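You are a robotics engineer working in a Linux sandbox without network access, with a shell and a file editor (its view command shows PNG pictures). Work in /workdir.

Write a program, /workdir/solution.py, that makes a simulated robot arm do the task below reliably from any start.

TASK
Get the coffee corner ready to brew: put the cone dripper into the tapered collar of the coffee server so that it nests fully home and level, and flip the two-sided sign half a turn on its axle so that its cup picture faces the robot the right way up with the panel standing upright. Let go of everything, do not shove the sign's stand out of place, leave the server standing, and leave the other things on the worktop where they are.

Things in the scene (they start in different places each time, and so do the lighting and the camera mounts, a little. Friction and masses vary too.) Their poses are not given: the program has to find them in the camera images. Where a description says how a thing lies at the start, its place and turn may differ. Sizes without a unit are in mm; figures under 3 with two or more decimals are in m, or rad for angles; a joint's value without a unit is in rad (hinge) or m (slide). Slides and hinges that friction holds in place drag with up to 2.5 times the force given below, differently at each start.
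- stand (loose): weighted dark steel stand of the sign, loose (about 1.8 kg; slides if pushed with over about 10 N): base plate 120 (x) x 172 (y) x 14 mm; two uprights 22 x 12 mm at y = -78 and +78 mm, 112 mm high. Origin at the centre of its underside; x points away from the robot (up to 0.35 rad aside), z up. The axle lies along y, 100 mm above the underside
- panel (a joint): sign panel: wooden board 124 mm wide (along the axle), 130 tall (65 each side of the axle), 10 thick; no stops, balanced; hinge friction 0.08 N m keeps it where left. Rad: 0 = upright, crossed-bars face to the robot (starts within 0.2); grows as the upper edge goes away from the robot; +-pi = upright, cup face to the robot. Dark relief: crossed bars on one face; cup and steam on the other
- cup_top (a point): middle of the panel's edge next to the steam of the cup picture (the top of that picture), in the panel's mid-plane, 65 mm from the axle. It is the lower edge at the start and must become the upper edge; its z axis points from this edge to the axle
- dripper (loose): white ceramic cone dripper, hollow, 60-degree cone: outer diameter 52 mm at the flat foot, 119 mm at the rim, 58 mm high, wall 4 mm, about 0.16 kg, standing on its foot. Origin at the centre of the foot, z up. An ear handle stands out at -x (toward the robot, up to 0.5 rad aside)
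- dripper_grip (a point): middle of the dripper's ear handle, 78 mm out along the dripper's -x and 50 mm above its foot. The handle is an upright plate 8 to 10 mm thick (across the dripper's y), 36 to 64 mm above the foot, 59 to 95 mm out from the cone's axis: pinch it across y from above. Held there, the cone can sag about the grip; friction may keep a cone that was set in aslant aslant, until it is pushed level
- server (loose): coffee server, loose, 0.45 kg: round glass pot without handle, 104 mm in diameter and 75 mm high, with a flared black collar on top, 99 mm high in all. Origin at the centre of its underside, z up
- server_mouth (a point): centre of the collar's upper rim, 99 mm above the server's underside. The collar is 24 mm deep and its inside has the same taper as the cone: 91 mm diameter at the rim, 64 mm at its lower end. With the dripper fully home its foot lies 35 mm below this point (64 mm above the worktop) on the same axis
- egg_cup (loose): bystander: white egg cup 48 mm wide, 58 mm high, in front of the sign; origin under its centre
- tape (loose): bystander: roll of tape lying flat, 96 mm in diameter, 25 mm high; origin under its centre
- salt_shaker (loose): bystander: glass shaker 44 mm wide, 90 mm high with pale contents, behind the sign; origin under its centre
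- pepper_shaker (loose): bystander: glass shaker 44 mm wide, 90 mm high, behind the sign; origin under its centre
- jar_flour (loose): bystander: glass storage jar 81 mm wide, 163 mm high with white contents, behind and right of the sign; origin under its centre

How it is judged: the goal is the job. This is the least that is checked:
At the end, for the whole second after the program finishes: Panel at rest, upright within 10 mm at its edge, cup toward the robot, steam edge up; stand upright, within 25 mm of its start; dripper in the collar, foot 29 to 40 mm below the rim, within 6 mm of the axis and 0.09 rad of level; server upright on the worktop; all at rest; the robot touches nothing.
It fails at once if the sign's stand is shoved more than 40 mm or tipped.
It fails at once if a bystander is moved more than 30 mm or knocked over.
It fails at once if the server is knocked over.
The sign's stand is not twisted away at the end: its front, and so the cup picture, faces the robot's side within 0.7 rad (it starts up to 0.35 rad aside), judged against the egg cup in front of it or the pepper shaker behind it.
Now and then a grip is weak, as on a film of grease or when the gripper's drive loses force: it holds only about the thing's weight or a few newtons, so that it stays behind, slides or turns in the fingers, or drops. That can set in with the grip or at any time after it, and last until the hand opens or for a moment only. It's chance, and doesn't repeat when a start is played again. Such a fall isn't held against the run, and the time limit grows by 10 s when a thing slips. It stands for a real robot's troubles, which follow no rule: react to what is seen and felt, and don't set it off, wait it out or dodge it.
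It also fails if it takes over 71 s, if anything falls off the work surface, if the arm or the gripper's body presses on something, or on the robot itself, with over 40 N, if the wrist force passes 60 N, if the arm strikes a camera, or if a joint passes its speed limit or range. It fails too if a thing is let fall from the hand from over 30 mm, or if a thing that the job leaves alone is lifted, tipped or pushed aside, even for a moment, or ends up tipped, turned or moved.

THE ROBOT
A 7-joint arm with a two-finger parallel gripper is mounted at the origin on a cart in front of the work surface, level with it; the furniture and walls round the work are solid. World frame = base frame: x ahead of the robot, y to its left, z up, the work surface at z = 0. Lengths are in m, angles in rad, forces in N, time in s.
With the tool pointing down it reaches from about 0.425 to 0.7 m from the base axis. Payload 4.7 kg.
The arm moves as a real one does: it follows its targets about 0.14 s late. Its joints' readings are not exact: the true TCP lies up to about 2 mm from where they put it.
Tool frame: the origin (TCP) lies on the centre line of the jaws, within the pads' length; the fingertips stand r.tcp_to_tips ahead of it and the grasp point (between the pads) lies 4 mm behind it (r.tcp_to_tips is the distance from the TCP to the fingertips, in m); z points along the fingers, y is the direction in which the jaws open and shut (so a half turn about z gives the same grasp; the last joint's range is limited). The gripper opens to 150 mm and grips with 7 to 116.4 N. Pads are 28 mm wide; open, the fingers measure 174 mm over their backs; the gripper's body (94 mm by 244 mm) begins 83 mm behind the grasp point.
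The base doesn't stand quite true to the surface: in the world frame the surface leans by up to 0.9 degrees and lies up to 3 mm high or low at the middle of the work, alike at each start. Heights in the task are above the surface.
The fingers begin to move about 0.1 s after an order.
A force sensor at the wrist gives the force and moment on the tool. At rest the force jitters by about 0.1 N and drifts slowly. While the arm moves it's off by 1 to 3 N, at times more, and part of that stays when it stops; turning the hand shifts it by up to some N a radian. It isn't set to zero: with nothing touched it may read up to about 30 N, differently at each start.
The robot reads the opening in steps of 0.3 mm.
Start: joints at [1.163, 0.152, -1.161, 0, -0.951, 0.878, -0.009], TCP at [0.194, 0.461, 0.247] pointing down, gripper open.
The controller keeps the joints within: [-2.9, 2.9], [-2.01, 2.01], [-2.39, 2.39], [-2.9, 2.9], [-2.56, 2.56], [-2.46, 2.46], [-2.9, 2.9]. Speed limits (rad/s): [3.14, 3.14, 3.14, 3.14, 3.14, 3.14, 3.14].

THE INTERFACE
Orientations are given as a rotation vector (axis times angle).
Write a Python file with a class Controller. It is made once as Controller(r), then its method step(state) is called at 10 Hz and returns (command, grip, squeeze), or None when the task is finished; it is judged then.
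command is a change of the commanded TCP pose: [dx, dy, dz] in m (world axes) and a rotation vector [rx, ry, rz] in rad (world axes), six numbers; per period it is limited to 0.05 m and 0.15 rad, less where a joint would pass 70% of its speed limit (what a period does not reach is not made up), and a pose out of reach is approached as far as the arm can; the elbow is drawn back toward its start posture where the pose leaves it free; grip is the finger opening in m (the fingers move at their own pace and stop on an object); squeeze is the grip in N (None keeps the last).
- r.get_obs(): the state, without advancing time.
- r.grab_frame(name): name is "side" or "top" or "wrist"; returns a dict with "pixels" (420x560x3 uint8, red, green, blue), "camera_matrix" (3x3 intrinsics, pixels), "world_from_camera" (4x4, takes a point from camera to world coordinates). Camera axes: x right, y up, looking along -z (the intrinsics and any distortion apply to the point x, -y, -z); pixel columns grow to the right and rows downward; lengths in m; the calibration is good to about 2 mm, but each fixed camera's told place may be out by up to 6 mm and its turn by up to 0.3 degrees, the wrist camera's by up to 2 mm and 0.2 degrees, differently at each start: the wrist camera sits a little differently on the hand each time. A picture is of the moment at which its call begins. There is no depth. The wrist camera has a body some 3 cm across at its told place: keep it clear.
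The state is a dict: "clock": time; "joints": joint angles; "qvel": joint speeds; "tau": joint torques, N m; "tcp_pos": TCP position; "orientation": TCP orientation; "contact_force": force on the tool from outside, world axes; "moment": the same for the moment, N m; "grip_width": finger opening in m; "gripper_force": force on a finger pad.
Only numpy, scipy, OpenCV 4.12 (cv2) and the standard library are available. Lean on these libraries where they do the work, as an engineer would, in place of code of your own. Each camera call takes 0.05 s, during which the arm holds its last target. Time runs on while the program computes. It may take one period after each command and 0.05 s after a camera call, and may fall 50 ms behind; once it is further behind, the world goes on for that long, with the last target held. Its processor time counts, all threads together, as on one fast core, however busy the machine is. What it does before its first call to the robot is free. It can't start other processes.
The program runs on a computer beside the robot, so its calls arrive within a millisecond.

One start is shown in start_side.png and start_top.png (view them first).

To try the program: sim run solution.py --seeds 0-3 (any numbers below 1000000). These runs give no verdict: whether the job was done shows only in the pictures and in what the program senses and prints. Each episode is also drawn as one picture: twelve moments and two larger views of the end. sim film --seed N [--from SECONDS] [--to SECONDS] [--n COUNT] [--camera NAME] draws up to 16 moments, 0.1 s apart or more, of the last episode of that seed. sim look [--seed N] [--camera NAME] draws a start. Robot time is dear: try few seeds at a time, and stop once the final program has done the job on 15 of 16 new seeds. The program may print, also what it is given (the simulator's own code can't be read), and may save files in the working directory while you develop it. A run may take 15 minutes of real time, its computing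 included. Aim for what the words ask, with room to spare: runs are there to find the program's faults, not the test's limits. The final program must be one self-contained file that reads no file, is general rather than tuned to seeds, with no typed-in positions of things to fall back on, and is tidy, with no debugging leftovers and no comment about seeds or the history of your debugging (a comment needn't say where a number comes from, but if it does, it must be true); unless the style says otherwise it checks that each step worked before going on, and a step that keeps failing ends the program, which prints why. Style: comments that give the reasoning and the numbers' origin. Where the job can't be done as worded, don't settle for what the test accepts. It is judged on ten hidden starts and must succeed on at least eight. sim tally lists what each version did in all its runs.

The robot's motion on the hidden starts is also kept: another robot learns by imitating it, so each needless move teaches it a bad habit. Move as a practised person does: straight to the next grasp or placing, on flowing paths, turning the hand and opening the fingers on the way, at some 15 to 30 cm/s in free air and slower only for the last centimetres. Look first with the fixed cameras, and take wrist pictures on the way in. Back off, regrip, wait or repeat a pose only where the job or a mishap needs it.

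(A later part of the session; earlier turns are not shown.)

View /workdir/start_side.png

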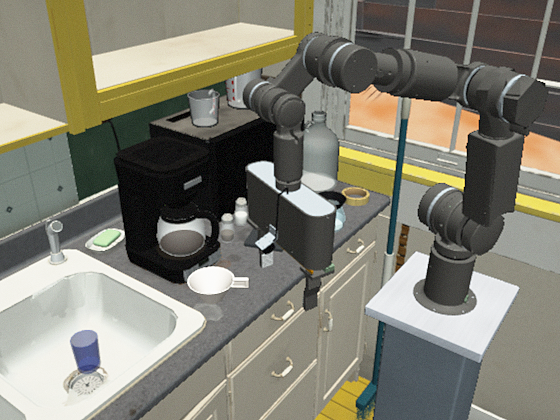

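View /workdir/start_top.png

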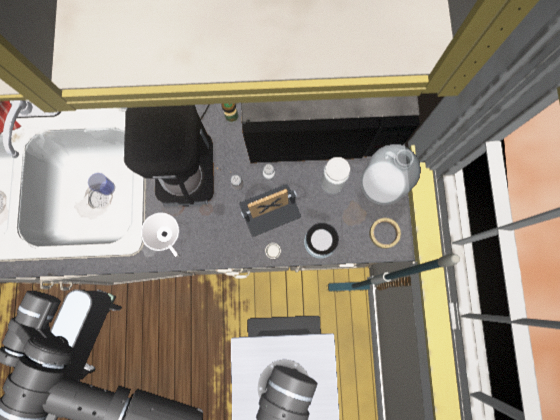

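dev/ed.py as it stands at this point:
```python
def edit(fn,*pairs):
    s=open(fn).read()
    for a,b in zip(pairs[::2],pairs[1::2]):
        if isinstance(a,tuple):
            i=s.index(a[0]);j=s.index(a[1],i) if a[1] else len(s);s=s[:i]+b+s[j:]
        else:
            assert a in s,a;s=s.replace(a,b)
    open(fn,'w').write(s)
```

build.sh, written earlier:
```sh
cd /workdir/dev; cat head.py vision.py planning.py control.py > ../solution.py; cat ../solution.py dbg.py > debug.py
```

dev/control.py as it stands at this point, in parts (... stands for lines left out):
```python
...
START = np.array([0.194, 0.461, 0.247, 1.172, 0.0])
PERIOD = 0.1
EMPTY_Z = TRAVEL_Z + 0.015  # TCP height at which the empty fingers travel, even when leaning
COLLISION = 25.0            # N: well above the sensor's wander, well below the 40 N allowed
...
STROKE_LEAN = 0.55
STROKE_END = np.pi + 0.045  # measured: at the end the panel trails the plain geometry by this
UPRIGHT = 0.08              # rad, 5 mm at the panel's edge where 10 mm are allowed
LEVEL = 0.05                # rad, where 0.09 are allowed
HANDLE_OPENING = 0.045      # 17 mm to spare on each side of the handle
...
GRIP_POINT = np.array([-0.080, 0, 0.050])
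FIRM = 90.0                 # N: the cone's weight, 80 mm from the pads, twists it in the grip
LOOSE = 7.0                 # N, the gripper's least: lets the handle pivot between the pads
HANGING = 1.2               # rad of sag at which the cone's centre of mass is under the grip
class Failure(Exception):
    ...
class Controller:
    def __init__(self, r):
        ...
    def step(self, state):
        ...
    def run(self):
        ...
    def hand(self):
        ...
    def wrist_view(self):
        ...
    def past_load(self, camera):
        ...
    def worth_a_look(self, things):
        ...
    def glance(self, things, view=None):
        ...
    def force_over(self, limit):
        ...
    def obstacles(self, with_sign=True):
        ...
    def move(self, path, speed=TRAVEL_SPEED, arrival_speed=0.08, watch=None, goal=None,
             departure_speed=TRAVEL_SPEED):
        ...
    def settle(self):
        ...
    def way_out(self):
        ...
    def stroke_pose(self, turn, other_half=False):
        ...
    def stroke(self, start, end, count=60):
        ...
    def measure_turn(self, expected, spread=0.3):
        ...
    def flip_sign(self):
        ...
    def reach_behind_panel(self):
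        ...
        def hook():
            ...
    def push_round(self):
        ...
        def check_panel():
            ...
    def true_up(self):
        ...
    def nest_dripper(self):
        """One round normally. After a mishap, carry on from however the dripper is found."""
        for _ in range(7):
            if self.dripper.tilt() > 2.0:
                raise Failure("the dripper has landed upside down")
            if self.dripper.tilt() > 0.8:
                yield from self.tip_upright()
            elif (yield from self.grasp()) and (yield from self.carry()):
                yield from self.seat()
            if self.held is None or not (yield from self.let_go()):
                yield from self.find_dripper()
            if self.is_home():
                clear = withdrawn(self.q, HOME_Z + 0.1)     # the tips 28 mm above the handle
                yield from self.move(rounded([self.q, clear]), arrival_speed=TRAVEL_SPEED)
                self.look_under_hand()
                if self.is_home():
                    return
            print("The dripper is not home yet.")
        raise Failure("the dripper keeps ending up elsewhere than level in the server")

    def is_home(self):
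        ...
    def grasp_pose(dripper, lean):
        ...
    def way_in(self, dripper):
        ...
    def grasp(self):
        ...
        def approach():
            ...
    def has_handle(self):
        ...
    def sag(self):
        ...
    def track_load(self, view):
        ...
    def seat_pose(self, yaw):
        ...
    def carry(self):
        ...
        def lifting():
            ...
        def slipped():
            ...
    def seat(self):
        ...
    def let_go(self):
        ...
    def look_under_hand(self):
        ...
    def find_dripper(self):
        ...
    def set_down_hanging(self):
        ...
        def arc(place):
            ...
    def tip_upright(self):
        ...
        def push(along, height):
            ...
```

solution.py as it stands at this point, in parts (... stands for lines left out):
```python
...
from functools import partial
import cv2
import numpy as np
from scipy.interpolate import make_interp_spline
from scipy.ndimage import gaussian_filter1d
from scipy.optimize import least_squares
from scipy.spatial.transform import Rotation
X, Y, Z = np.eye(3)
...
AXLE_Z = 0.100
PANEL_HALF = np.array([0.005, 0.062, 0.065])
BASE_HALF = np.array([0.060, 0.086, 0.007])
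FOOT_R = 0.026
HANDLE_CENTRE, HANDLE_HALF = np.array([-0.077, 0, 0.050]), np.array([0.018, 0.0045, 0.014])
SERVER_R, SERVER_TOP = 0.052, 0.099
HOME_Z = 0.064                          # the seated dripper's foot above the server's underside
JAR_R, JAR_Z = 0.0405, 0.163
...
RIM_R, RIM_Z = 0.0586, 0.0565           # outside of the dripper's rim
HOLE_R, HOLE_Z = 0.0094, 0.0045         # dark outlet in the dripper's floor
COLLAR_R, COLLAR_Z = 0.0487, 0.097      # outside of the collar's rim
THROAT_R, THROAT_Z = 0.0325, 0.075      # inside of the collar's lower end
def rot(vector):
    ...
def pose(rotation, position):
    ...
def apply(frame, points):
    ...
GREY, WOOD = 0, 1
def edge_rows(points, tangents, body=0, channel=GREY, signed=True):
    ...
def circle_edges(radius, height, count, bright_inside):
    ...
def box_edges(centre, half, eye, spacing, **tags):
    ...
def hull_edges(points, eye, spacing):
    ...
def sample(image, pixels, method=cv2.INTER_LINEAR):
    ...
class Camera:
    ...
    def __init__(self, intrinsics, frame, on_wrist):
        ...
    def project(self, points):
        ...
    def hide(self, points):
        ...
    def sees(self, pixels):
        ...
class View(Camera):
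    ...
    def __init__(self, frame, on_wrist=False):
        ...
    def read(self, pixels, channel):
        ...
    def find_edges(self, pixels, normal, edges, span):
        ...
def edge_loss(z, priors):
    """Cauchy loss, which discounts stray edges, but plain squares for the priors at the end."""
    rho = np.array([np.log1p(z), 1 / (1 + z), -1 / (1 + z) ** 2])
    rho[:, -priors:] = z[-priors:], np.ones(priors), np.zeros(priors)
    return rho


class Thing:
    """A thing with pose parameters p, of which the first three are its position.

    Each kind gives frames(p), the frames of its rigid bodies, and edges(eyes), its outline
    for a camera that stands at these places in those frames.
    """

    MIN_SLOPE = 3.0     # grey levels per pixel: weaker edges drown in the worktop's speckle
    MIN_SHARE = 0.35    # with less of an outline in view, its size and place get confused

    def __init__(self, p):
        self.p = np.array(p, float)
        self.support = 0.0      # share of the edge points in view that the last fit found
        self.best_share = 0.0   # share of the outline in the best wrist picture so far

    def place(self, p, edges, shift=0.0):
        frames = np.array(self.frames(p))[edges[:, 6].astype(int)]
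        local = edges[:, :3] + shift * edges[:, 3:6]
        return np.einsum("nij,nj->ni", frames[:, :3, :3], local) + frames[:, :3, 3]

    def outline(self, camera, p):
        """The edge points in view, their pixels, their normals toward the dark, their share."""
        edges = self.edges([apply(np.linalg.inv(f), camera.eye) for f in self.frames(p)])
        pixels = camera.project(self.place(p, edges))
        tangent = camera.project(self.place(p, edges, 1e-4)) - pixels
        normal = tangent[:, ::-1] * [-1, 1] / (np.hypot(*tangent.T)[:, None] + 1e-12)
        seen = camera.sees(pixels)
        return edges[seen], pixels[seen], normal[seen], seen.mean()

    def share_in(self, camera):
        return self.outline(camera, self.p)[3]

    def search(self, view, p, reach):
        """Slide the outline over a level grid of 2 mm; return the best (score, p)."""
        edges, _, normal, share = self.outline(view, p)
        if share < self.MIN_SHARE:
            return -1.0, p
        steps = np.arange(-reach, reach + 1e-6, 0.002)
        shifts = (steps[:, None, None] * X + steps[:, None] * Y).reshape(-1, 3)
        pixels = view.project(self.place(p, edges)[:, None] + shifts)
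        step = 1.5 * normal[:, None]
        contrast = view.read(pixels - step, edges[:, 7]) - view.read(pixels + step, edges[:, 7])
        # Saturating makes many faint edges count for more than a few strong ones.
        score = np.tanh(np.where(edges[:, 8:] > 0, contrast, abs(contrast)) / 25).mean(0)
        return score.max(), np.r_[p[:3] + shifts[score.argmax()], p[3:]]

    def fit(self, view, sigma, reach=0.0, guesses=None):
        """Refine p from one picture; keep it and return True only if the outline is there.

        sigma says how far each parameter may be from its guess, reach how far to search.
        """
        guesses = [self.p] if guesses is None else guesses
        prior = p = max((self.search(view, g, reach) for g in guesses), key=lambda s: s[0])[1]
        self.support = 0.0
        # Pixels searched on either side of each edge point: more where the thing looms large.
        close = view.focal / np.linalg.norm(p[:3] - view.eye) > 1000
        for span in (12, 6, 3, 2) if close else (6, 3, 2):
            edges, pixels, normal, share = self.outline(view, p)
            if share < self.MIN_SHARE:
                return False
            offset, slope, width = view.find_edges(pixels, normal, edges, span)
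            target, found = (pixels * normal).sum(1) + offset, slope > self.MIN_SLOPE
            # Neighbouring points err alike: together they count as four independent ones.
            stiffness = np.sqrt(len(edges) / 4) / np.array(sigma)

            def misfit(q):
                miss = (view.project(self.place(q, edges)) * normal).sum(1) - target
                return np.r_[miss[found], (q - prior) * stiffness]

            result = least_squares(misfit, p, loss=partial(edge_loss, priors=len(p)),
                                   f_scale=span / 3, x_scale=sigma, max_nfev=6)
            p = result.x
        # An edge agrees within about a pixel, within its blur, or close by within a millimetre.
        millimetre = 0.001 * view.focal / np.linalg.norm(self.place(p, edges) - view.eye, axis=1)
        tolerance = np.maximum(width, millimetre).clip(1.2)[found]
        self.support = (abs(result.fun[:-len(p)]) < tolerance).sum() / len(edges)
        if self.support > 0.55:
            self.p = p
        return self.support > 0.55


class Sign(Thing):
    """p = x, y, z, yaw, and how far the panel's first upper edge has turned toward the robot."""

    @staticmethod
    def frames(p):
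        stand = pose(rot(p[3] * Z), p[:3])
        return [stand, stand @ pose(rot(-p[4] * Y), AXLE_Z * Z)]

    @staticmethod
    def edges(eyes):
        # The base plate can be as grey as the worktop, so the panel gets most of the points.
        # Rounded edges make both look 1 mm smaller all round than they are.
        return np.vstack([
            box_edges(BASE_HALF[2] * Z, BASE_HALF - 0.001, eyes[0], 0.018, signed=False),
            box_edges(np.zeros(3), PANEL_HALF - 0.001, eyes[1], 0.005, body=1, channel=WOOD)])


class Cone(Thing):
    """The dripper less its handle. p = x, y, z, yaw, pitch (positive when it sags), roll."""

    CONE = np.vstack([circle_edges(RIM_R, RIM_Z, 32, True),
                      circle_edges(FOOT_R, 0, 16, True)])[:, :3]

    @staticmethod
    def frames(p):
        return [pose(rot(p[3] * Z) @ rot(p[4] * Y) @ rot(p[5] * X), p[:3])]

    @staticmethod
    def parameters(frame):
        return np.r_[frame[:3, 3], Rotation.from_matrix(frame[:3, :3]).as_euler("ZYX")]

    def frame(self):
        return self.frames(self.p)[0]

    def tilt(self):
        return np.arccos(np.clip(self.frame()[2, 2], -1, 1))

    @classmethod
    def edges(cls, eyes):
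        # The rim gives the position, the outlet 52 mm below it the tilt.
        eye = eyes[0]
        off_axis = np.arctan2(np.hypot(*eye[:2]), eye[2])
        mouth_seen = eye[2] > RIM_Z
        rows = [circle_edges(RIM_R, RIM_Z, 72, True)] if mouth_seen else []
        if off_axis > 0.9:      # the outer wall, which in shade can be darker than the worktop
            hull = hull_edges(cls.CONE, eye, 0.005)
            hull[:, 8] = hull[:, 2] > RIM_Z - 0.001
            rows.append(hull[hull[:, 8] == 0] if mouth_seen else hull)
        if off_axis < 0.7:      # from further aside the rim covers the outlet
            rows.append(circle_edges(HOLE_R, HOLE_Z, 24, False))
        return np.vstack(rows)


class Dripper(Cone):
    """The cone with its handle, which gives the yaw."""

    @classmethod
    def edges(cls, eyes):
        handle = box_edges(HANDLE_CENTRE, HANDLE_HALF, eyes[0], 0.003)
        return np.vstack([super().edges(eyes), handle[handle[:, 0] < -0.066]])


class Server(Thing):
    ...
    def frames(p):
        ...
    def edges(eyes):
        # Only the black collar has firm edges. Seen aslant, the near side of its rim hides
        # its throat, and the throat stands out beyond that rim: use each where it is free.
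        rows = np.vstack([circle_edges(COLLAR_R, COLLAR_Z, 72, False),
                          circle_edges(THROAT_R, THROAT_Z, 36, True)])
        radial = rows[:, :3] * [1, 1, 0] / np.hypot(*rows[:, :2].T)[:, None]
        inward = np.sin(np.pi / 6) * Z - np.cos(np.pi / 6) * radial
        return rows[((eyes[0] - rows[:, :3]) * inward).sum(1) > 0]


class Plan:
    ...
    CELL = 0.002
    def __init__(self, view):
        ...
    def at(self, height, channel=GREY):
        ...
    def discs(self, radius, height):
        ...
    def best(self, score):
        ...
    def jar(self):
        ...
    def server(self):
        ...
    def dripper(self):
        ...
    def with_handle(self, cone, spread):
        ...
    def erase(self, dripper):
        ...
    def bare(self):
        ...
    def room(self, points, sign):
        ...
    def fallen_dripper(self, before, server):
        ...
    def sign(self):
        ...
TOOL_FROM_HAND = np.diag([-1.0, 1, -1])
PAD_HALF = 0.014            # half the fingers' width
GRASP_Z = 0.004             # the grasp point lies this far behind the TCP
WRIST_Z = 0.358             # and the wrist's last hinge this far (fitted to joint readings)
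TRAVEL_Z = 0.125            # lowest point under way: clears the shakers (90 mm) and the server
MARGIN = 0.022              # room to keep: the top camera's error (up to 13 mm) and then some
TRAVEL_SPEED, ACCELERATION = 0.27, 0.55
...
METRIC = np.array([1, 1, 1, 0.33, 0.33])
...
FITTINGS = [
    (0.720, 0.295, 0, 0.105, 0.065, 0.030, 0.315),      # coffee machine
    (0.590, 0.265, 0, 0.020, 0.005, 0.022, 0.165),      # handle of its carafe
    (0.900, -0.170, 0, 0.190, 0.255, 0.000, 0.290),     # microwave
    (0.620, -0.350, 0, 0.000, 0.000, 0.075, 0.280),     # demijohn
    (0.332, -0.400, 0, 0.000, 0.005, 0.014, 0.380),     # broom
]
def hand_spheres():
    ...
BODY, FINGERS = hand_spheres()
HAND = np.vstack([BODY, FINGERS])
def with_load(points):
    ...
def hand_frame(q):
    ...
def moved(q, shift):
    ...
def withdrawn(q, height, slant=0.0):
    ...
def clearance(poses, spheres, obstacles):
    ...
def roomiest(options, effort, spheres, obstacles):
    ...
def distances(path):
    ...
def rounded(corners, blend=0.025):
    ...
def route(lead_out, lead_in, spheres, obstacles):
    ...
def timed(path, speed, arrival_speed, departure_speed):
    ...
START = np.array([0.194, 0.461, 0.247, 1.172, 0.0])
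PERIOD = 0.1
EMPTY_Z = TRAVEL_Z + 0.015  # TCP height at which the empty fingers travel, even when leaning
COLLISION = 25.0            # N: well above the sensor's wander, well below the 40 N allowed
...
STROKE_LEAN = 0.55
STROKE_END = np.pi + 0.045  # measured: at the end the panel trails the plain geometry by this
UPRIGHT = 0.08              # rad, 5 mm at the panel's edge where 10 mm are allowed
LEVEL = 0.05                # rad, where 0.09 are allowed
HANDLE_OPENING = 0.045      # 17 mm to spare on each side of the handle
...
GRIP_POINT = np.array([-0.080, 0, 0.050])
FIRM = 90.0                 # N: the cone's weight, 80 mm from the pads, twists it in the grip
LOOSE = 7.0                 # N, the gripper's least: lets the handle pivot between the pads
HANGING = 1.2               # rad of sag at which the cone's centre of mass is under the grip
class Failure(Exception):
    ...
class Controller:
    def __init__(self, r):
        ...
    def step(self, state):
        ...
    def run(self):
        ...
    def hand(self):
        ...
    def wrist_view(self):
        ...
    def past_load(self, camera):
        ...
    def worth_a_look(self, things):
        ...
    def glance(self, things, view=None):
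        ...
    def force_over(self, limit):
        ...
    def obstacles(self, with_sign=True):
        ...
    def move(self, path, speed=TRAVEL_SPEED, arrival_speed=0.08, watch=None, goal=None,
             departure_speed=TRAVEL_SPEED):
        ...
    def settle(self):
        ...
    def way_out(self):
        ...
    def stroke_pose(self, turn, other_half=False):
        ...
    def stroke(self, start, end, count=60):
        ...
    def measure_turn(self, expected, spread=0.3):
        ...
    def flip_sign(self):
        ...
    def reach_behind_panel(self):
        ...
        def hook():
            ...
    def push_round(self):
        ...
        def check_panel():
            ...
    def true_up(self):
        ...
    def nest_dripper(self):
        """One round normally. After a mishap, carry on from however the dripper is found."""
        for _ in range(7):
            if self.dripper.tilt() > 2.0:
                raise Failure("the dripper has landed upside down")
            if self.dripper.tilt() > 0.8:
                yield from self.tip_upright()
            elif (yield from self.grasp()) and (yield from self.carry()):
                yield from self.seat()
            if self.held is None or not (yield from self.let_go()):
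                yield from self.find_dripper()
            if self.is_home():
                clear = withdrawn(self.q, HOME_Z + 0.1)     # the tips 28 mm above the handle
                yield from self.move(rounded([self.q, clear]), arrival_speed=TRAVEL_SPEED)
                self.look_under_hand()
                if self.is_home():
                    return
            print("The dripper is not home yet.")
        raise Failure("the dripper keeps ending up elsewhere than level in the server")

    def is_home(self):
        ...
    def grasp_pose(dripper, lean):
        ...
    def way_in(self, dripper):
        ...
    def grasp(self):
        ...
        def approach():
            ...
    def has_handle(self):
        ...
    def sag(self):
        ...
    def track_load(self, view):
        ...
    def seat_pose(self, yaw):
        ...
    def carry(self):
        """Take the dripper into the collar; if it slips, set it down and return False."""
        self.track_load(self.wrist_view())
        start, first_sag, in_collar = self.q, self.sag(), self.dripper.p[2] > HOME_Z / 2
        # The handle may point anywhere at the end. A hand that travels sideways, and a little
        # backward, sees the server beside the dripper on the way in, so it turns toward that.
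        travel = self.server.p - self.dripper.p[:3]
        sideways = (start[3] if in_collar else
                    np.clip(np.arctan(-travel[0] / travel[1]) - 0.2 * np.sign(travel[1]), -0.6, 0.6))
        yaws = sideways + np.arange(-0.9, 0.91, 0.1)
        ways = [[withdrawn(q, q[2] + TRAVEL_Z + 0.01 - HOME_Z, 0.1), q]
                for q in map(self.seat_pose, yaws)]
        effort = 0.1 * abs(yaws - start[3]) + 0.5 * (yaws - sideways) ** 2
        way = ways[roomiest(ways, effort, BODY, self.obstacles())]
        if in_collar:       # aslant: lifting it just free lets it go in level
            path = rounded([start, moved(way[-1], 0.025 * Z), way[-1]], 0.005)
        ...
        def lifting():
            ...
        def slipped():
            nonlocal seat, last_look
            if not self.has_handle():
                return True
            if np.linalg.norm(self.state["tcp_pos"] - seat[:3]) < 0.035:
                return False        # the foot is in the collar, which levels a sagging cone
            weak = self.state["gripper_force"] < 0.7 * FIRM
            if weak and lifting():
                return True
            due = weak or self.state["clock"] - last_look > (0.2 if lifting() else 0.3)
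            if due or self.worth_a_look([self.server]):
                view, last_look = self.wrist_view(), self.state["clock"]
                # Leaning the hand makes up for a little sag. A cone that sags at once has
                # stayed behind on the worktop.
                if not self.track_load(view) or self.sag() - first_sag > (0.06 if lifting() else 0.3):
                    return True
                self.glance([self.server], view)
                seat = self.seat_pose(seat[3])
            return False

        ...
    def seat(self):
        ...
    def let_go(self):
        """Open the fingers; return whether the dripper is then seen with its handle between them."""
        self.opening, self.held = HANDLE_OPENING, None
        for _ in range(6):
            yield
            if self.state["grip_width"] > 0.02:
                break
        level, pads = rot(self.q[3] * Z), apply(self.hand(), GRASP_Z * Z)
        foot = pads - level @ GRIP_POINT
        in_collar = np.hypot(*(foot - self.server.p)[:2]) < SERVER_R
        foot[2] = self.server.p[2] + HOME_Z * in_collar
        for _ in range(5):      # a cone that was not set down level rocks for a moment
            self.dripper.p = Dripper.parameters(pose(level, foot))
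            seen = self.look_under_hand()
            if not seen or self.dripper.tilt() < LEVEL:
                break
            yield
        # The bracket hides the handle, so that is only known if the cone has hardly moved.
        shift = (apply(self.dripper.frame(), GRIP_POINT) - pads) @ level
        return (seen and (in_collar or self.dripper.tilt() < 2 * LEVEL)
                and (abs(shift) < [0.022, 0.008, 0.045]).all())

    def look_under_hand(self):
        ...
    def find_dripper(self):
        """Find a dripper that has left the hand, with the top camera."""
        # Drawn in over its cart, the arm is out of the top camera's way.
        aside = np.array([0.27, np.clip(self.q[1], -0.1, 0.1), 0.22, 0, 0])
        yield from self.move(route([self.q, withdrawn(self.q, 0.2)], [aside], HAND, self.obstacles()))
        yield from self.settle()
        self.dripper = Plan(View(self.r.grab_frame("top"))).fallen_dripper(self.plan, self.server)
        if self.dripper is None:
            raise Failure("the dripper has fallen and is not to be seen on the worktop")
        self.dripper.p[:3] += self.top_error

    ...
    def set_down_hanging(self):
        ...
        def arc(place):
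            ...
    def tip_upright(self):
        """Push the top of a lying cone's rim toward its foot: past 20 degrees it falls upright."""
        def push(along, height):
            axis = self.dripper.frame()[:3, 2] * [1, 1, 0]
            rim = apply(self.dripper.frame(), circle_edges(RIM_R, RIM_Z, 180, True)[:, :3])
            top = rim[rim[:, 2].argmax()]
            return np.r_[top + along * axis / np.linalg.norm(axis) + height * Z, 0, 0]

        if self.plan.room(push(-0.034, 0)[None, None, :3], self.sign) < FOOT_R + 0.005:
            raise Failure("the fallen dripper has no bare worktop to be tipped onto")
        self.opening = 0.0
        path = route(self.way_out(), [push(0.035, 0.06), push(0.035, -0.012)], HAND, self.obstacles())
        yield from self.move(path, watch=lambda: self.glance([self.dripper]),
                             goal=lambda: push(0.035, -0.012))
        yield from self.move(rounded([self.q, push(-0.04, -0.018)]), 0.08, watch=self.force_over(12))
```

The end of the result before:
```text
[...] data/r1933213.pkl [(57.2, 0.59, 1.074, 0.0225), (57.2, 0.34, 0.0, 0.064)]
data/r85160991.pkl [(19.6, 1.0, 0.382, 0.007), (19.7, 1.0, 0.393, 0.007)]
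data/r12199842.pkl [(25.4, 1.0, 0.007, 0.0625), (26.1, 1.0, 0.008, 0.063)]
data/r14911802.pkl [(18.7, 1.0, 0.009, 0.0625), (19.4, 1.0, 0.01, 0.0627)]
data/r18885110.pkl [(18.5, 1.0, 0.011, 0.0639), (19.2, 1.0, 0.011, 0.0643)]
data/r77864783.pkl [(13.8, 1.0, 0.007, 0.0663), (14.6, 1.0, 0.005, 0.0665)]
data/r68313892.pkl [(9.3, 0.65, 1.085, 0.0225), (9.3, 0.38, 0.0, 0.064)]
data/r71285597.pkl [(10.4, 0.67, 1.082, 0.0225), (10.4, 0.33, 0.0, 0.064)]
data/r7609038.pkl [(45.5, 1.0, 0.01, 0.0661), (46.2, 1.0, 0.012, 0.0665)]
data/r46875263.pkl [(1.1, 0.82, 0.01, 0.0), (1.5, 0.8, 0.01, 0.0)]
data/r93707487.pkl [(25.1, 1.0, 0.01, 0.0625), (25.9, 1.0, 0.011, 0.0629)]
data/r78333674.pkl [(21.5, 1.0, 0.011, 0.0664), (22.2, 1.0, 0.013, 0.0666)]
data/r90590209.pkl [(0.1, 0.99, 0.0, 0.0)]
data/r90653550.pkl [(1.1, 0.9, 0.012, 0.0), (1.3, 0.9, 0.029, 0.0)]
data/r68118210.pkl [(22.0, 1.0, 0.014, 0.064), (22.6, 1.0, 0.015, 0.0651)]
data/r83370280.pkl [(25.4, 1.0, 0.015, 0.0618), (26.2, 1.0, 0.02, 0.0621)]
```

```bash
cd /workdir/dev && python3 - <<'E'
from ed import edit
edit('control.py',
'''                self.look_under_hand()
                if self.is_home():
''','''                if not self.look_under_hand():
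                    yield from self.find_dripper()
                if self.is_home():
''',
'''        sideways = (start[3] if in_collar else
                    np.clip(np.arctan(-travel[0] / travel[1]) - 0.2 * np.sign(travel[1]), -0.6, 0.6))
''','''        across = np.arctan(-travel[0] / travel[1]) - 0.2 * np.sign(travel[1])
        sideways = start[3] if in_collar else np.clip(across, -0.6, 0.6)
''',
'''                if not self.track_load(view) or self.sag() - first_sag > (0.06 if lifting() else 0.3):
''','''                most_sag = first_sag + (0.06 if lifting() else 0.3)
                if not self.track_load(view) or self.sag() > most_sag:
''',
'''"""Open the fingers; return whether the dripper is then seen with its handle between them."""''',
'''"""Open the fingers; return whether the dripper is seen with its handle between them."""''',
'''        yield from self.move(route([self.q, withdrawn(self.q, 0.2)], [aside], HAND, self.obstacles()))
''','''        path = route([self.q, withdrawn(self.q, 0.2)], [aside], HAND, self.obstacles())
        yield from self.move(path)
''',
'''        path = route(self.way_out(), [push(0.035, 0.06), push(0.035, -0.012)], HAND, self.obstacles())
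        yield from self.move(path, watch=lambda: self.glance([self.dripper]),
                             goal=lambda: push(0.035, -0.012))
        yield from self.move(rounded([self.q, push(-0.04, -0.018)]), 0.08, watch=self.force_over(12))
''','''        way = [push(0.035, 0.06), push(0.035, -0.012)]
        yield from self.move(route(self.way_out(), way, HAND, self.obstacles()),
                             watch=lambda: self.glance([self.dripper]),
                             goal=lambda: push(0.035, -0.012))
        path = rounded([self.q, push(-0.04, -0.018)])
        yield from self.move(path, 0.08, watch=self.force_over(12))
''')
edit('vision.py',
'''        # Only the black collar has firm edges. Seen aslant, the near side of its rim hides
        # its throat, and the throat stands out beyond that rim: use each where it is free.
''','''        # Only the black collar has firm edges. Seen aslant, its near wall covers the throat
        # and lies black against the rim, so use only the side whose inner wall shows.
''')
E
sh build.sh; cd ..; awk 'length>100{print FILENAME": "FNR}' solution.py; python3 -m pyflakes solution.py 2>&1|head; grep -n -i -E 'seed|debug|pickle|open\(' solution.py; md5sum solution.py; sim run solution.py --seeds 200-203
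```

```text
62c1a609f2591f968cc06d4f75bf85d3  solution.py
seed 200: ran (20.37 s, 0.42 s of it while the program computed)
  peaks (forces smoothed over 0.04 s; joint_speed as a share of its limit): {'wrist_N': 9.5, 'joint_speed': 0.42}
  printed:
    Done: the panel is 0.029 rad from upright, the dripper 0.015 rad from level and 35 mm deep.
seed 201: ran (16.78 s, 0.33 s of it while the program computed)
  peaks (forces smoothed over 0.04 s; joint_speed as a share of its limit): {'wrist_N': 7.89, 'joint_speed': 0.57}
  printed:
    Done: the panel is 0.002 rad from upright, the dripper 0.008 rad from level and 36 mm deep.
seed 202: ran (15.91 s, 0.31 s of it while the program computed)
  peaks (forces smoothed over 0.04 s; joint_speed as a share of its limit): {'wrist_N': 8.82, 'joint_speed': 0.57}
  printed:
    Done: the panel is 0.045 rad from upright, the dripper 0.010 rad from level and 37 mm deep.
seed 203: ran (17.0 s, 0.35 s of it while the program computed)
  peaks (forces smoothed over 0.04 s; joint_speed as a share of its limit): {'wrist_N': 8.2, 'joint_speed': 0.61}
  printed:
    Done: the panel is 0.006 rad from upright, the dripper 0.008 rad from level and 35 mm deep.
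seed 200 drawn, picture: /workdir/pics/film_51_200.png
seed 201 drawn, picture: /workdir/pics/film_51_201.png
seed 202 drawn, picture: /workdir/pics/film_51_202.png
seed 203 drawn, picture: /workdir/pics/film_51_203.png
4 run
```

View /workdir/pics/film_51_200.png

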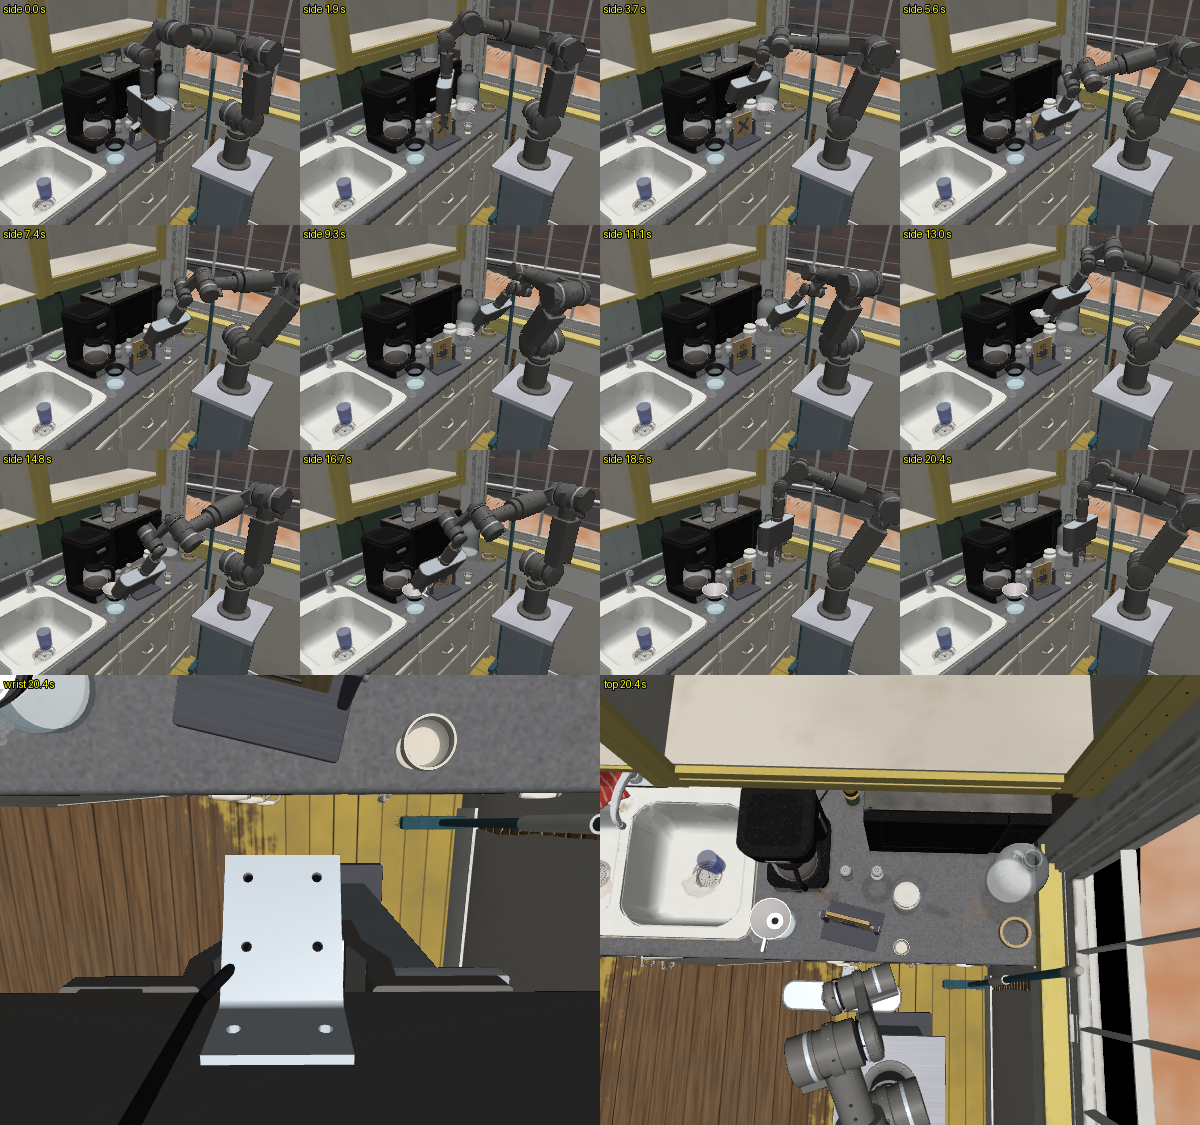

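```bash
cd /workdir && sim run dev/debug.py --seeds 200 | tee /tmp/o; f=$(grep -o '/workdir/data/r[0-9]*.pkl' /tmp/o); python3 dev/show.py $f f 12 30; python3 dev/show.py $f l 14.5 17.5; python3 dev/show.py $f i 13 30
```

View /workdir/m.png

```text
seed 200: ran (20.54 s, 0.59 s of it while the program computed)
  peaks (forces smoothed over 0.04 s; joint_speed as a share of its limit): {'wrist_N': 9.5, 'joint_speed': 0.42}
  printed:
    Done: the panel is 0.029 rad from upright, the dripper 0.015 rad from level and 35 mm deep.
    /workdir/data/r70038792.pkl
    sign [ 0.4689  0.1272 -0.0034 -0.2175  3.1128] moved [ 0.0003 -0.0008 -0.0033  0.0042] sup 0.83 aside 0.0 frames 31 failed [(16.5, 'Dripper', 0.0), (16.5, 'Dripper', 0.0)]
    later [3.114, 3.114, 3.118, 3.11]
    dripper-server [ 0.0011 -0.0005  0.064 ] tilt 0.015 share 0.50
seed 200 drawn, picture: /workdir/pics/film_52_200.png
1 run
12.21 Dripper True 1.00 58 [ 0.5227 -0.0335  0.2264 -0.1762  0.004   0.0068]
12.56 Dripper True 1.00 58 [ 0.5121  0.0241  0.2371 -0.1646 -0.0011  0.0061]
12.91 Dripper True 1.00 58 [ 0.5002  0.0811  0.239  -0.1609  0.0071  0.0018]
13.26 Dripper True 1.00 58 [ 0.4879  0.1488  0.2369 -0.1572  0.0104 -0.0013]
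13.61 Dripper True 1.00 58 [ 0.4735  0.2355  0.219  -0.1519  0.0106  0.003 ]
13.96 Dripper True 1.00 58 [ 0.4606  0.3091  0.17   -0.1604  0.0126  0.0009]
14.31 Dripper True 1.00 58 [ 0.457   0.3545  0.1122 -0.1421  0.0116  0.0108]
15.76 Dripper True 1.00 61 [ 0.4692  0.347   0.0628 -0.1537 -0.0095 -0.0009]
16.51 Dripper False 0.00 42 [ 0.4692  0.347   0.0628 -0.1537 -0.0095 -0.0009]
16.51 Dripper False 0.00 42 [ 0.4692  0.347   0.0628 -0.1537 -0.0095 -0.0009]
18.96 Cone True 0.80 96 [ 0.4685  0.3415  0.0638  0.0001 -0.0075  0.0133]
18.96 Dripper True 0.75 129 [ 0.469   0.3416  0.0638 -0.1824 -0.0049  0.0147]
14.56 [ 0.388  0.359  0.116 -0.154  0.6  ] [0.385  0.3627 0.1294] [ 0.8 -0.3 -2.5] 0.0095 90 [38.7, 0.6, -83.8, 0.601] st_dripper/carry/move/
14.66 [ 0.389  0.359  0.114 -0.154  0.601] [0.3864 0.3605 0.1224] [ 0.8 -2.2 -1.7] 0.0095 90 [38.7, 0.6, -83.8, 0.601] st_dripper/carry/move/
14.76 [ 0.389  0.359  0.113 -0.154  0.601] [0.388  0.3597 0.1179] [ 0.9 -1.3 -1.6] 0.0095 90 [38.7, 0.6, -83.8, 0.601] st_dripper/carry/move/
14.86 [ 0.389  0.359  0.112 -0.154  0.601] [0.3888 0.3588 0.1147] [ 0.9 -1.9 -2.1] 0.0095 90 [38.7, 0.6, -83.8, 0.601] nest_dripper/seat/
14.96 [ 0.389  0.359  0.111 -0.154  0.601] [0.3894 0.3585 0.1132] [ 1.  -1.5 -1.7] 0.0095 90 [38.7, 0.6, -83.8, 0.601] nest_dripper/seat/
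15.06 [ 0.389  0.359  0.111 -0.154  0.601] [0.3896 0.3588 0.1123] [ 0.8 -1.3 -1.8] 0.0095 90 [38.7, 0.6, -83.8, 0.601] nest_dripper/seat/
15.16 [ 0.389  0.359  0.11  -0.154  0.601] [0.3898 0.359  0.1115] [ 1.2 -1.8 -1.4] 0.0095 90 [38.7, 0.6, -83.8, 0.601] nest_dripper/seat/
15.26 [ 0.389  0.359  0.109 -0.154  0.601] [0.3902 0.359  0.1108] [ 1.4 -1.7 -1.1] 0.0095 90 [38.7, 0.6, -83.8, 0.601] nest_dripper/seat/
15.36 [ 0.389  0.359  0.108 -0.154  0.601] [0.3907 0.3587 0.1099] [ 1.4 -1.1 -1. ] 0.0095 90 [38.7, 0.6, -83.8, 0.601] nest_dripper/seat/
15.46 [ 0.389  0.359  0.107 -0.154  0.601] [0.391  0.3584 0.1093] [ 1.2 -1.1  0. ] 0.0095 90 [38.7, 0.6, -83.8, 0.601] nest_dripper/seat/
15.56 [ 0.389  0.359  0.109 -0.154  0.601] [0.3909 0.3585 0.1089] [ 1.4 -1.2  1.9] 0.0095 90  nest_dripper/let_go/
15.66 [ 0.389  0.359  0.109 -0.154  0.601] [0.391  0.3586 0.1087] [ 1.7 -1.3  3.2] 0.0095 90  nest_dripper/let_go/
15.76 [ 0.389  0.359  0.112 -0.154  0.601] [0.3903 0.3574 0.108 ] [ 0.1 -1.7 -0.9] 0.0231 0  nest_dripper/move/
15.91 [ 0.389  0.359  0.12  -0.154  0.601] [0.3896 0.3572 0.1081] [ 1.1 -1.5 -0. ] 0.0437 0  nest_dripper/move/
16.01 [ 0.389  0.359  0.134 -0.154  0.601] [0.3891 0.3563 0.1079] [ 0.7 -1.5  0.3] 0.0447 0  nest_dripper/move/
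16.11 [ 0.389  0.359  0.149 -0.154  0.601] [0.3885 0.3548 0.1118] [ 0.3 -2.6 -1.9] 0.0451 0  nest_dripper/move/
16.21 [ 0.389  0.359  0.159 -0.154  0.601] [0.3889 0.3571 0.1257] [ 0.9 -1.7  0. ] 0.0451 0  nest_dripper/move/
16.31 [ 0.389  0.359  0.163 -0.154  0.601] [0.3892 0.3587 0.1416] [ 1.3 -1.8  0.4] 0.0451 0  nest_dripper/move/
16.41 [ 0.389  0.359  0.164 -0.154  0.601] [0.3893 0.3595 0.1539] [ 0.9 -2.2  1.2] 0.0451 0  nest_dripper/move/
16.51 [ 0.388  0.359  0.167 -0.154  0.6  ] [0.389  0.3594 0.1603] [ 1.  -1.7  1. ] 0.0451 0  per/find_dripper/move/
16.66 [ 0.388  0.358  0.175 -0.153  0.595] [0.3885 0.3588 0.1628] [ 0.8 -1.4 -0.3] 0.0451 0  per/find_dripper/move/
16.76 [ 0.387  0.357  0.187 -0.152  0.583] [0.3879 0.3586 0.1652] [ 1.3 -0.8 -0.4] 0.0451 0  per/find_dripper/move/
16.86 [ 0.386  0.353  0.195 -0.15   0.56 ] [0.3868 0.359  0.1717] [ 1.2 -0.8 -0.1] 0.0451 0  per/find_dripper/move/
16.96 [ 0.383  0.347  0.199 -0.146  0.522] [0.3853 0.3591 0.182 ] [ 0.9 -1.6  0.1] 0.0451 0  per/find_dripper/move/
17.06 [ 0.379  0.338  0.201 -0.141  0.469] [0.3824 0.3581 0.191 ] [ 2.2 -0.9 -0.1] 0.0451 0  per/find_dripper/move/
17.16 [ 0.373  0.326  0.203 -0.134  0.402] [0.3791 0.354  0.1968] [ 0.4 -0.7  0.3] 0.0451 0  per/find_dripper/move/
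17.26 [ 0.367  0.312  0.204 -0.126  0.335] [0.3756 0.3451 0.1998] [ 1.2 -0.5  0.1] 0.0451 0  per/find_dripper/move/
17.36 [ 0.36   0.298  0.205 -0.117  0.27 ] [0.3711 0.3337 0.2015] [ 0.1 -1.6  0.3] 0.0451 0  per/find_dripper/move/
17.46 [ 0.353  0.281  0.206 -0.107  0.21 ] [0.3657 0.3204 0.2028] [ 0.2 -0.6  0.4] 0.0451 0  per/find_dripper/move/
```

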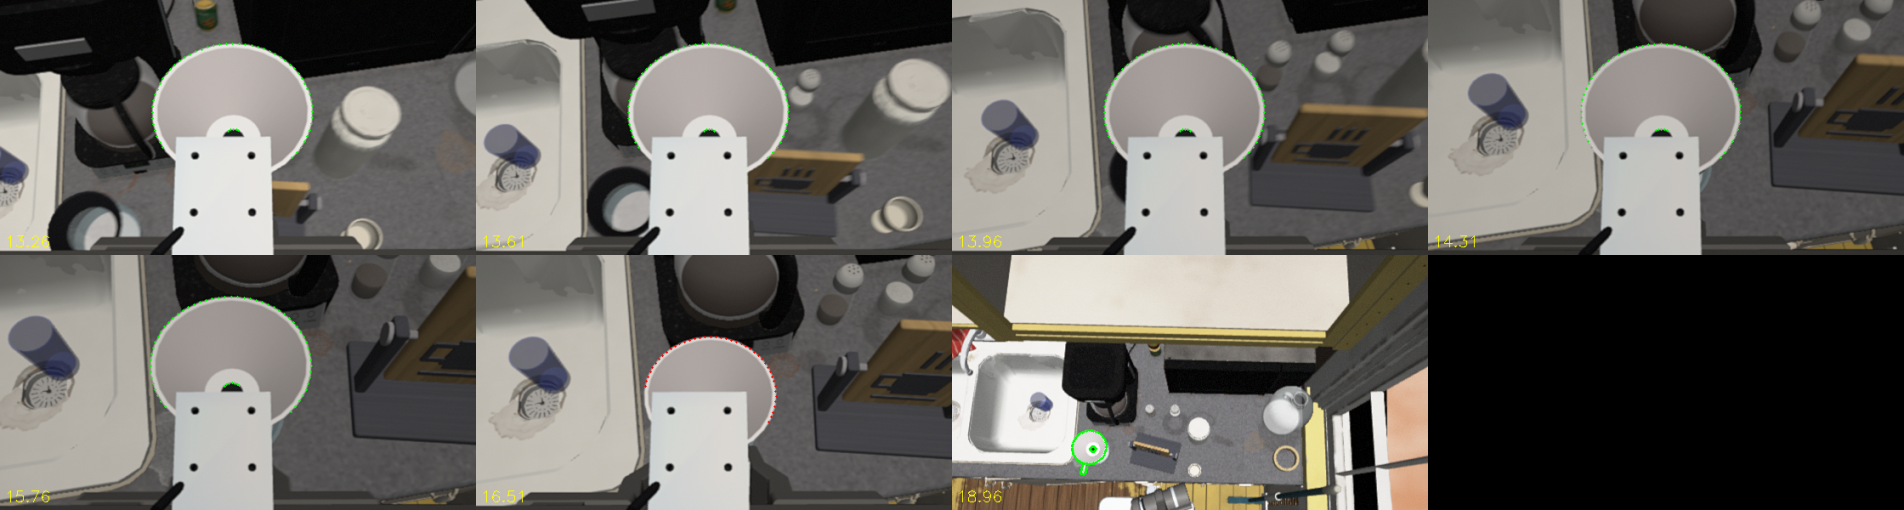

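```bash
cd /workdir/dev && python3 - <<'E'
from ed import edit
edit('control.py',
'''                clear = withdrawn(self.q, HOME_Z + 0.1)     # the tips 28 mm above the handle
''','''                # Up to 28 mm over the handle, along the fingers so that the cone stays in view.
                clear = withdrawn(self.q, HOME_Z + 0.1, max(self.q[4], 0))
''')
E
sh build.sh; cd ..; python3 - <<'E'
# share of the cone in view after release and after rising, for every lean
import pickle,numpy as np,solution as S
L=pickle.load(open('data/r70038792.pkl','rb'))
st=L['log'][0][0];f=L['frames'][0][2]
mount=np.linalg.inv(S.pose(S.rot(st['orientation'])@S.TOOL_FROM_HAND,st['tcp_pos']))@f['world_from_camera']
d=S.Dripper([.47,.35,.064,0,0,0])
for lean in np.arange(-.6,1.01,.1):
    q=S.Controller.grasp_pose(d,lean);out=[]
    for qq in (q,S.withdrawn(q,.160,max(lean,0)),S.withdrawn(q,.160)):
        c=S.Camera(f['camera_matrix'],S.hand_frame(qq)@mount,True);e=d.outline(c,d.p);out.append((round(float(e[3]),2),int((e[0][:,2]<.01).sum())))
    print('%.1f'%lean,out)
E
```

```text
-0.6 [(0.55, 24), (0.49, 24), (0.49, 24)]
-0.5 [(0.55, 24), (0.49, 24), (0.49, 24)]
-0.4 [(0.55, 24), (0.5, 24), (0.5, 24)]
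-0.3 [(0.53, 24), (0.51, 24), (0.51, 24)]
-0.2 [(0.53, 24), (0.51, 24), (0.51, 24)]
-0.1 [(0.53, 24), (0.54, 24), (0.54, 24)]
-0.0 [(0.55, 24), (0.62, 24), (0.62, 24)]
0.1 [(0.56, 24), (0.63, 24), (0.62, 24)]
0.2 [(0.6, 24), (0.62, 24), (0.61, 24)]
0.3 [(0.66, 24), (0.62, 24), (0.53, 15)]
0.4 [(0.61, 19), (0.53, 24), (0.44, 5)]
0.5 [(0.47, 13), (0.47, 17), (0.32, 0)]
0.6 [(0.4, 3), (0.42, 11), (0.3, 0)]
0.7 [(0.38, 0), (0.34, 0), (0.28, 0)]
0.8 [(0.37, 0), (0.32, 0), (0.25, 0)]
0.9 [(0.37, 0), (0.37, 0), (0.19, 0)]
1.0 [(0.43, 0), (0.36, 0), (0.04, 0)]
```

```bash
cd /workdir/dev && python3 - <<'E'
from ed import edit
edit('vision.py',
'''    """The cone with its handle, which gives the yaw."""
''','''    """The cone with its handle, which gives the yaw."""

    MIN_SHARE = 0.26    # half the rim, which is all that a leaning hand sees past its bracket
''')
E
sh build.sh; cd ..; python3 - <<'E'
import pickle,numpy as np,solution as S
np.set_printoptions(precision=4,suppress=True)
L=pickle.load(open('data/r70038792.pkl','rb'))
f=[f for n,t,f in L['frames'] if 16.4<t<16.6][0]
v=S.View(f,True)
for dp in ([0]*6,[.005,0,0,0,0,0],[0,0,0,0,.1,0],[0,0,0,0,0,.1],[0,0,.005,0,-.05,0]):
    d=S.Dripper(np.array([ 0.4692,0.347,0.0628,-0.1537,-0.0095,-0.0009])+dp)
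    print(d.fit(v,[0.01, 0.01, 0.01, 0.05, 0.2, 0.2],.02),d.support,d.p)
E
python3 dev/ttop.py | grep -c None; md5sum solution.py; sim run solution.py --seeds 204-207
```

```text
True 1.0 [ 0.469   0.3471  0.0634 -0.1537 -0.0051  0.0014]
True 1.0 [ 0.4692  0.3471  0.0631 -0.1537 -0.0045  0.0035]
True 1.0 [ 0.4687  0.3473  0.0634 -0.1537  0.0161  0.0076]
True 1.0 [ 0.4696  0.3476  0.0627 -0.1537  0.0052  0.0207]
True 1.0 [ 0.468   0.3467  0.0648 -0.1538 -0.019  -0.0189]
0
4ce4690ac443fbc0f7161b431bc5698f  solution.py
seed 204: ran (17.76 s, 0.31 s of it while the program computed)
  peaks (forces smoothed over 0.04 s; joint_speed as a share of its limit): {'wrist_N': 7.91, 'joint_speed': 0.59}
  printed:
    Done: the panel is 0.007 rad from upright, the dripper 0.012 rad from level and 36 mm deep.
seed 205: ran (7.75 s, 0.5 s of it while the program computed)
  peaks (forces smoothed over 0.04 s; joint_speed as a share of its limit): {'wrist_N': 8.87, 'joint_speed': 0.17}
  printed:
    Stopped: there is no room for the hand at the dripper's handle.
seed 206: ran (16.02 s, 0.38 s of it while the program computed)
  peaks (forces smoothed over 0.04 s; joint_speed as a share of its limit): {'wrist_N': 8.51, 'joint_speed': 0.39}
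  printed:
    Done: the panel is 0.028 rad from upright, the dripper 0.009 rad from level and 36 mm deep.
seed 207: ran (17.0 s, 0.35 s of it while the program computed)
  peaks (forces smoothed over 0.04 s; joint_speed as a share of its limit): {'wrist_N': 10.84, 'joint_speed': 0.5}
  printed:
    Done: the panel is 0.015 rad from upright, the dripper 0.009 rad from level and 35 mm deep.
seed 204 drawn, picture: /workdir/pics/film_56_204.png
seed 205 drawn, picture: /workdir/pics/film_56_205.png
seed 206 drawn, picture: /workdir/pics/film_56_206.png
seed 207 drawn, picture: /workdir/pics/film_56_207.png
4 run
Traceback (most recent call last):
  File "/workdir/dev/ttop.py", line 4, in <module>
    st,fr=pickle.load(open('../data/fly.pkl','rb'));ref=[f for f in fr if f[0]=='top'][0][2]
                      ~~~~^^^^^^^^^^^^^^^^^^^^^^^^
FileNotFoundError: [Errno 2] No such file or directory: '../data/fly.pkl'
```

View /workdir/pics/film_56_205.png

```bash
cd /workdir/dev; cat ttop.py dry.py; python3 ttop.py | grep -c None
```

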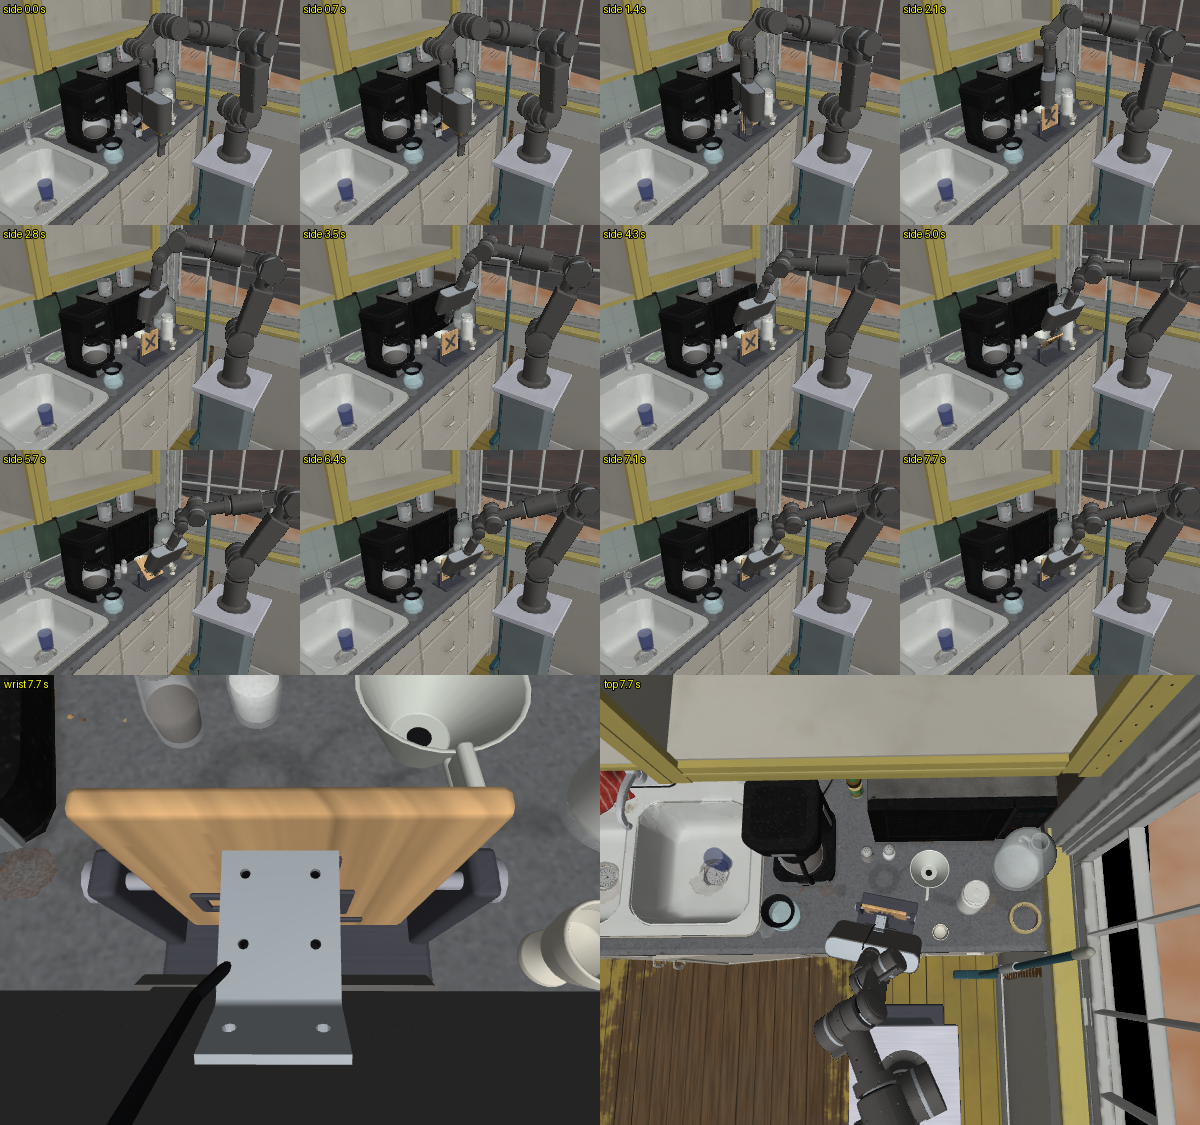

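```text
from u import *
from vision import *
import time
st,fr=pickle.load(open('../data/fly.pkl','rb'));ref=[f for f in fr if f[0]=='top'][0][2]
K=ref['camera_matrix'];sift=cv2.SIFT_create();m=np.zeros((420,560),np.uint8);m[105:285,:440]=255
k0,d0=sift.detectAndCompute(ref['pixels'],m)
def frame(i):
    im=cv2.imread(f'../looks/top_{i}.png')[...,::-1].copy();k,d=sift.detectAndCompute(im,None)
    ms=[a for a,b in cv2.BFMatcher().knnMatch(d0,d,2) if a.distance<.75*b.distance]
    a=np.array([k0[x.queryIdx].pt for x in ms]);b=np.array([k[x.trainIdx].pt for x in ms])
    ok=cv2.findHomography(a,b,cv2.RANSAC,1.5)[1].ravel()>0
    f=lambda u:(lambda v:v/np.linalg.norm(v,axis=1)[:,None])(np.c_[u,np.ones(len(u))]@np.linalg.inv(K).T*[1,-1,-1])
    W=ref['world_from_camera'].copy();W[:3,:3]=W[:3,:3]@R.align_vectors(f(a[ok]),f(b[ok]))[0].as_matrix()
    return dict(pixels=im,camera_matrix=K,world_from_camera=W)
def draw(f,v,things,k=2):
    im=cv2.resize(f['pixels'][...,::-1],None,fx=k,fy=k,interpolation=cv2.INTER_CUBIC)
    for t in things:
        if t is not None:
            for u in t.outline(v,t.p)[1]: im[int(round((u[1]+.5)*k-.5)),int(round((u[0]+.5)*k-.5))]=(0,0,255)
    return im
if __name__=='__main__':
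    out=[];ims=[];cv2.setNumThreads(1)
    for i in range(80):
        f=frame(i);t=time.time();v=View(f);P=Plan(v);th=[P.sign(),P.dripper(),P.server()];j=P.jar();t=time.time()-t
        print(i,'%.2f'%t,*[(x.p[k].round(3),round(float(x.support),2)) if x else None for x,k in zip(th,([0,1,3,4],[0,1,3],[0,1]))],j[:2])
        out.append([x and x.p for x in th]+[j]);im=draw(f,v,th);cv2.circle(im,tuple((v.project(j+JAR_Z*Z)*2).astype(int)),3,(255,0,0),-1);ims.append(im[290:560,270:800])
    pickle.dump(out,open('../data/layouts.pkl','wb'))
    cv2.imwrite('../m.png',np.vstack([np.hstack([ims[i] for i in r]) for r in ([15,20,25],[31,34,35],[45,54,56],[58,13,42])]))
import sys;sys.path.insert(0,'/workdir')
from u import *
import solution as S,time
st0,fr=pickle.load(open('../data/probe_0.pkl','rb'))
class Rb:
    tcp_to_tips=.008;t=0
    def get_obs(s): return {'clock':s.t}
    def grab_frame(s,n): return fr[n]
def fit(s,v,sig,reach=0,guesses=None):
    if guesses is not None: s.p=np.array(guesses[len(guesses)//2])
    s.support=1;return True
S.Thing.fit=fit
class C(S.Controller):
    def wrist_view(s): return S.Camera(s.intrinsics,s.hand()@s.mount,True)
    def seat(s): yield
G=[];S.print=lambda *a:0
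for i,(a,b,c,j) in enumerate(pickle.load(open('../data/layouts.pkl','rb'))):
    S.Plan.sign=lambda s:S.Sign(a);S.Plan.dripper=lambda s:S.Dripper(b);S.Plan.server=lambda s:S.Server(c);S.Plan.jar=lambda s:j
    r=Rb();gap=1;k=C(r);res={};last={}
    while 1:
        H=S.hand_frame(k.q)
        if k.step(dict(clock=r.t,tcp_pos=H[:3,3],orientation=R.from_matrix(H[:3,:3]@S.TOOL_FROM_HAND).as_rotvec(),contact_force=np.zeros(3),grip_width=max(k.opening,.009),gripper_force=90)) is None:break
        r.t+=.1;g=k.script.gi_yieldfrom;n=g.gi_yieldfrom.gi_code.co_name
        if n=='reach_behind_panel':
            e=S.apply(np.linalg.inv(S.Sign.frames(a)[1])@S.hand_frame(k.q),[[-.014,0,z] for z in(-.008,0,.01,.02)]);gap=min(gap,np.linalg.norm((abs(e)-S.PANEL_HALF-[0,.012,0]).clip(0),axis=1).min())
        sp=S.BODY if k.held is None else np.vstack([S.BODY,np.pad(S.apply(k.held,S.Dripper.CONE),((0,0),(0,1)))])
        ob=k.obstacles(n not in('push_round','true_up') and not(n=='grasp' and k.q[4]>.53 and k.q[2]<.12 and abs(k.q[1]-a[1])<.06))
        if k.held is not None: ob.pop(6)
        d=[S.clearance(k.q[None],sp,[o])[0] for o in ob];res[n]=min(res.get(n,(999,0)),(int(min(d)*1000),int(np.argmin(d))));last[n]=k.q
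    G.append([gap,k.sign.best_share,k.server.best_share,r.t])
    if min(res.values())[0]<6 or min(k.sign.best_share,k.server.best_share,k.dripper.best_share)<.42:
      print(i,'%.1f'%r.t,{n:v for n,v in res.items() if v[0]<20},'aside %.3f lean %.1f yaw %.1f'%(k.aside,last['grasp'][4],k.q[3]),'shares %.2f %.2f %.2f'%(k.sign.best_share,k.dripper.best_share,k.server.best_share))
print(np.percentile(G,[0,10,50,100],axis=0))
0
```

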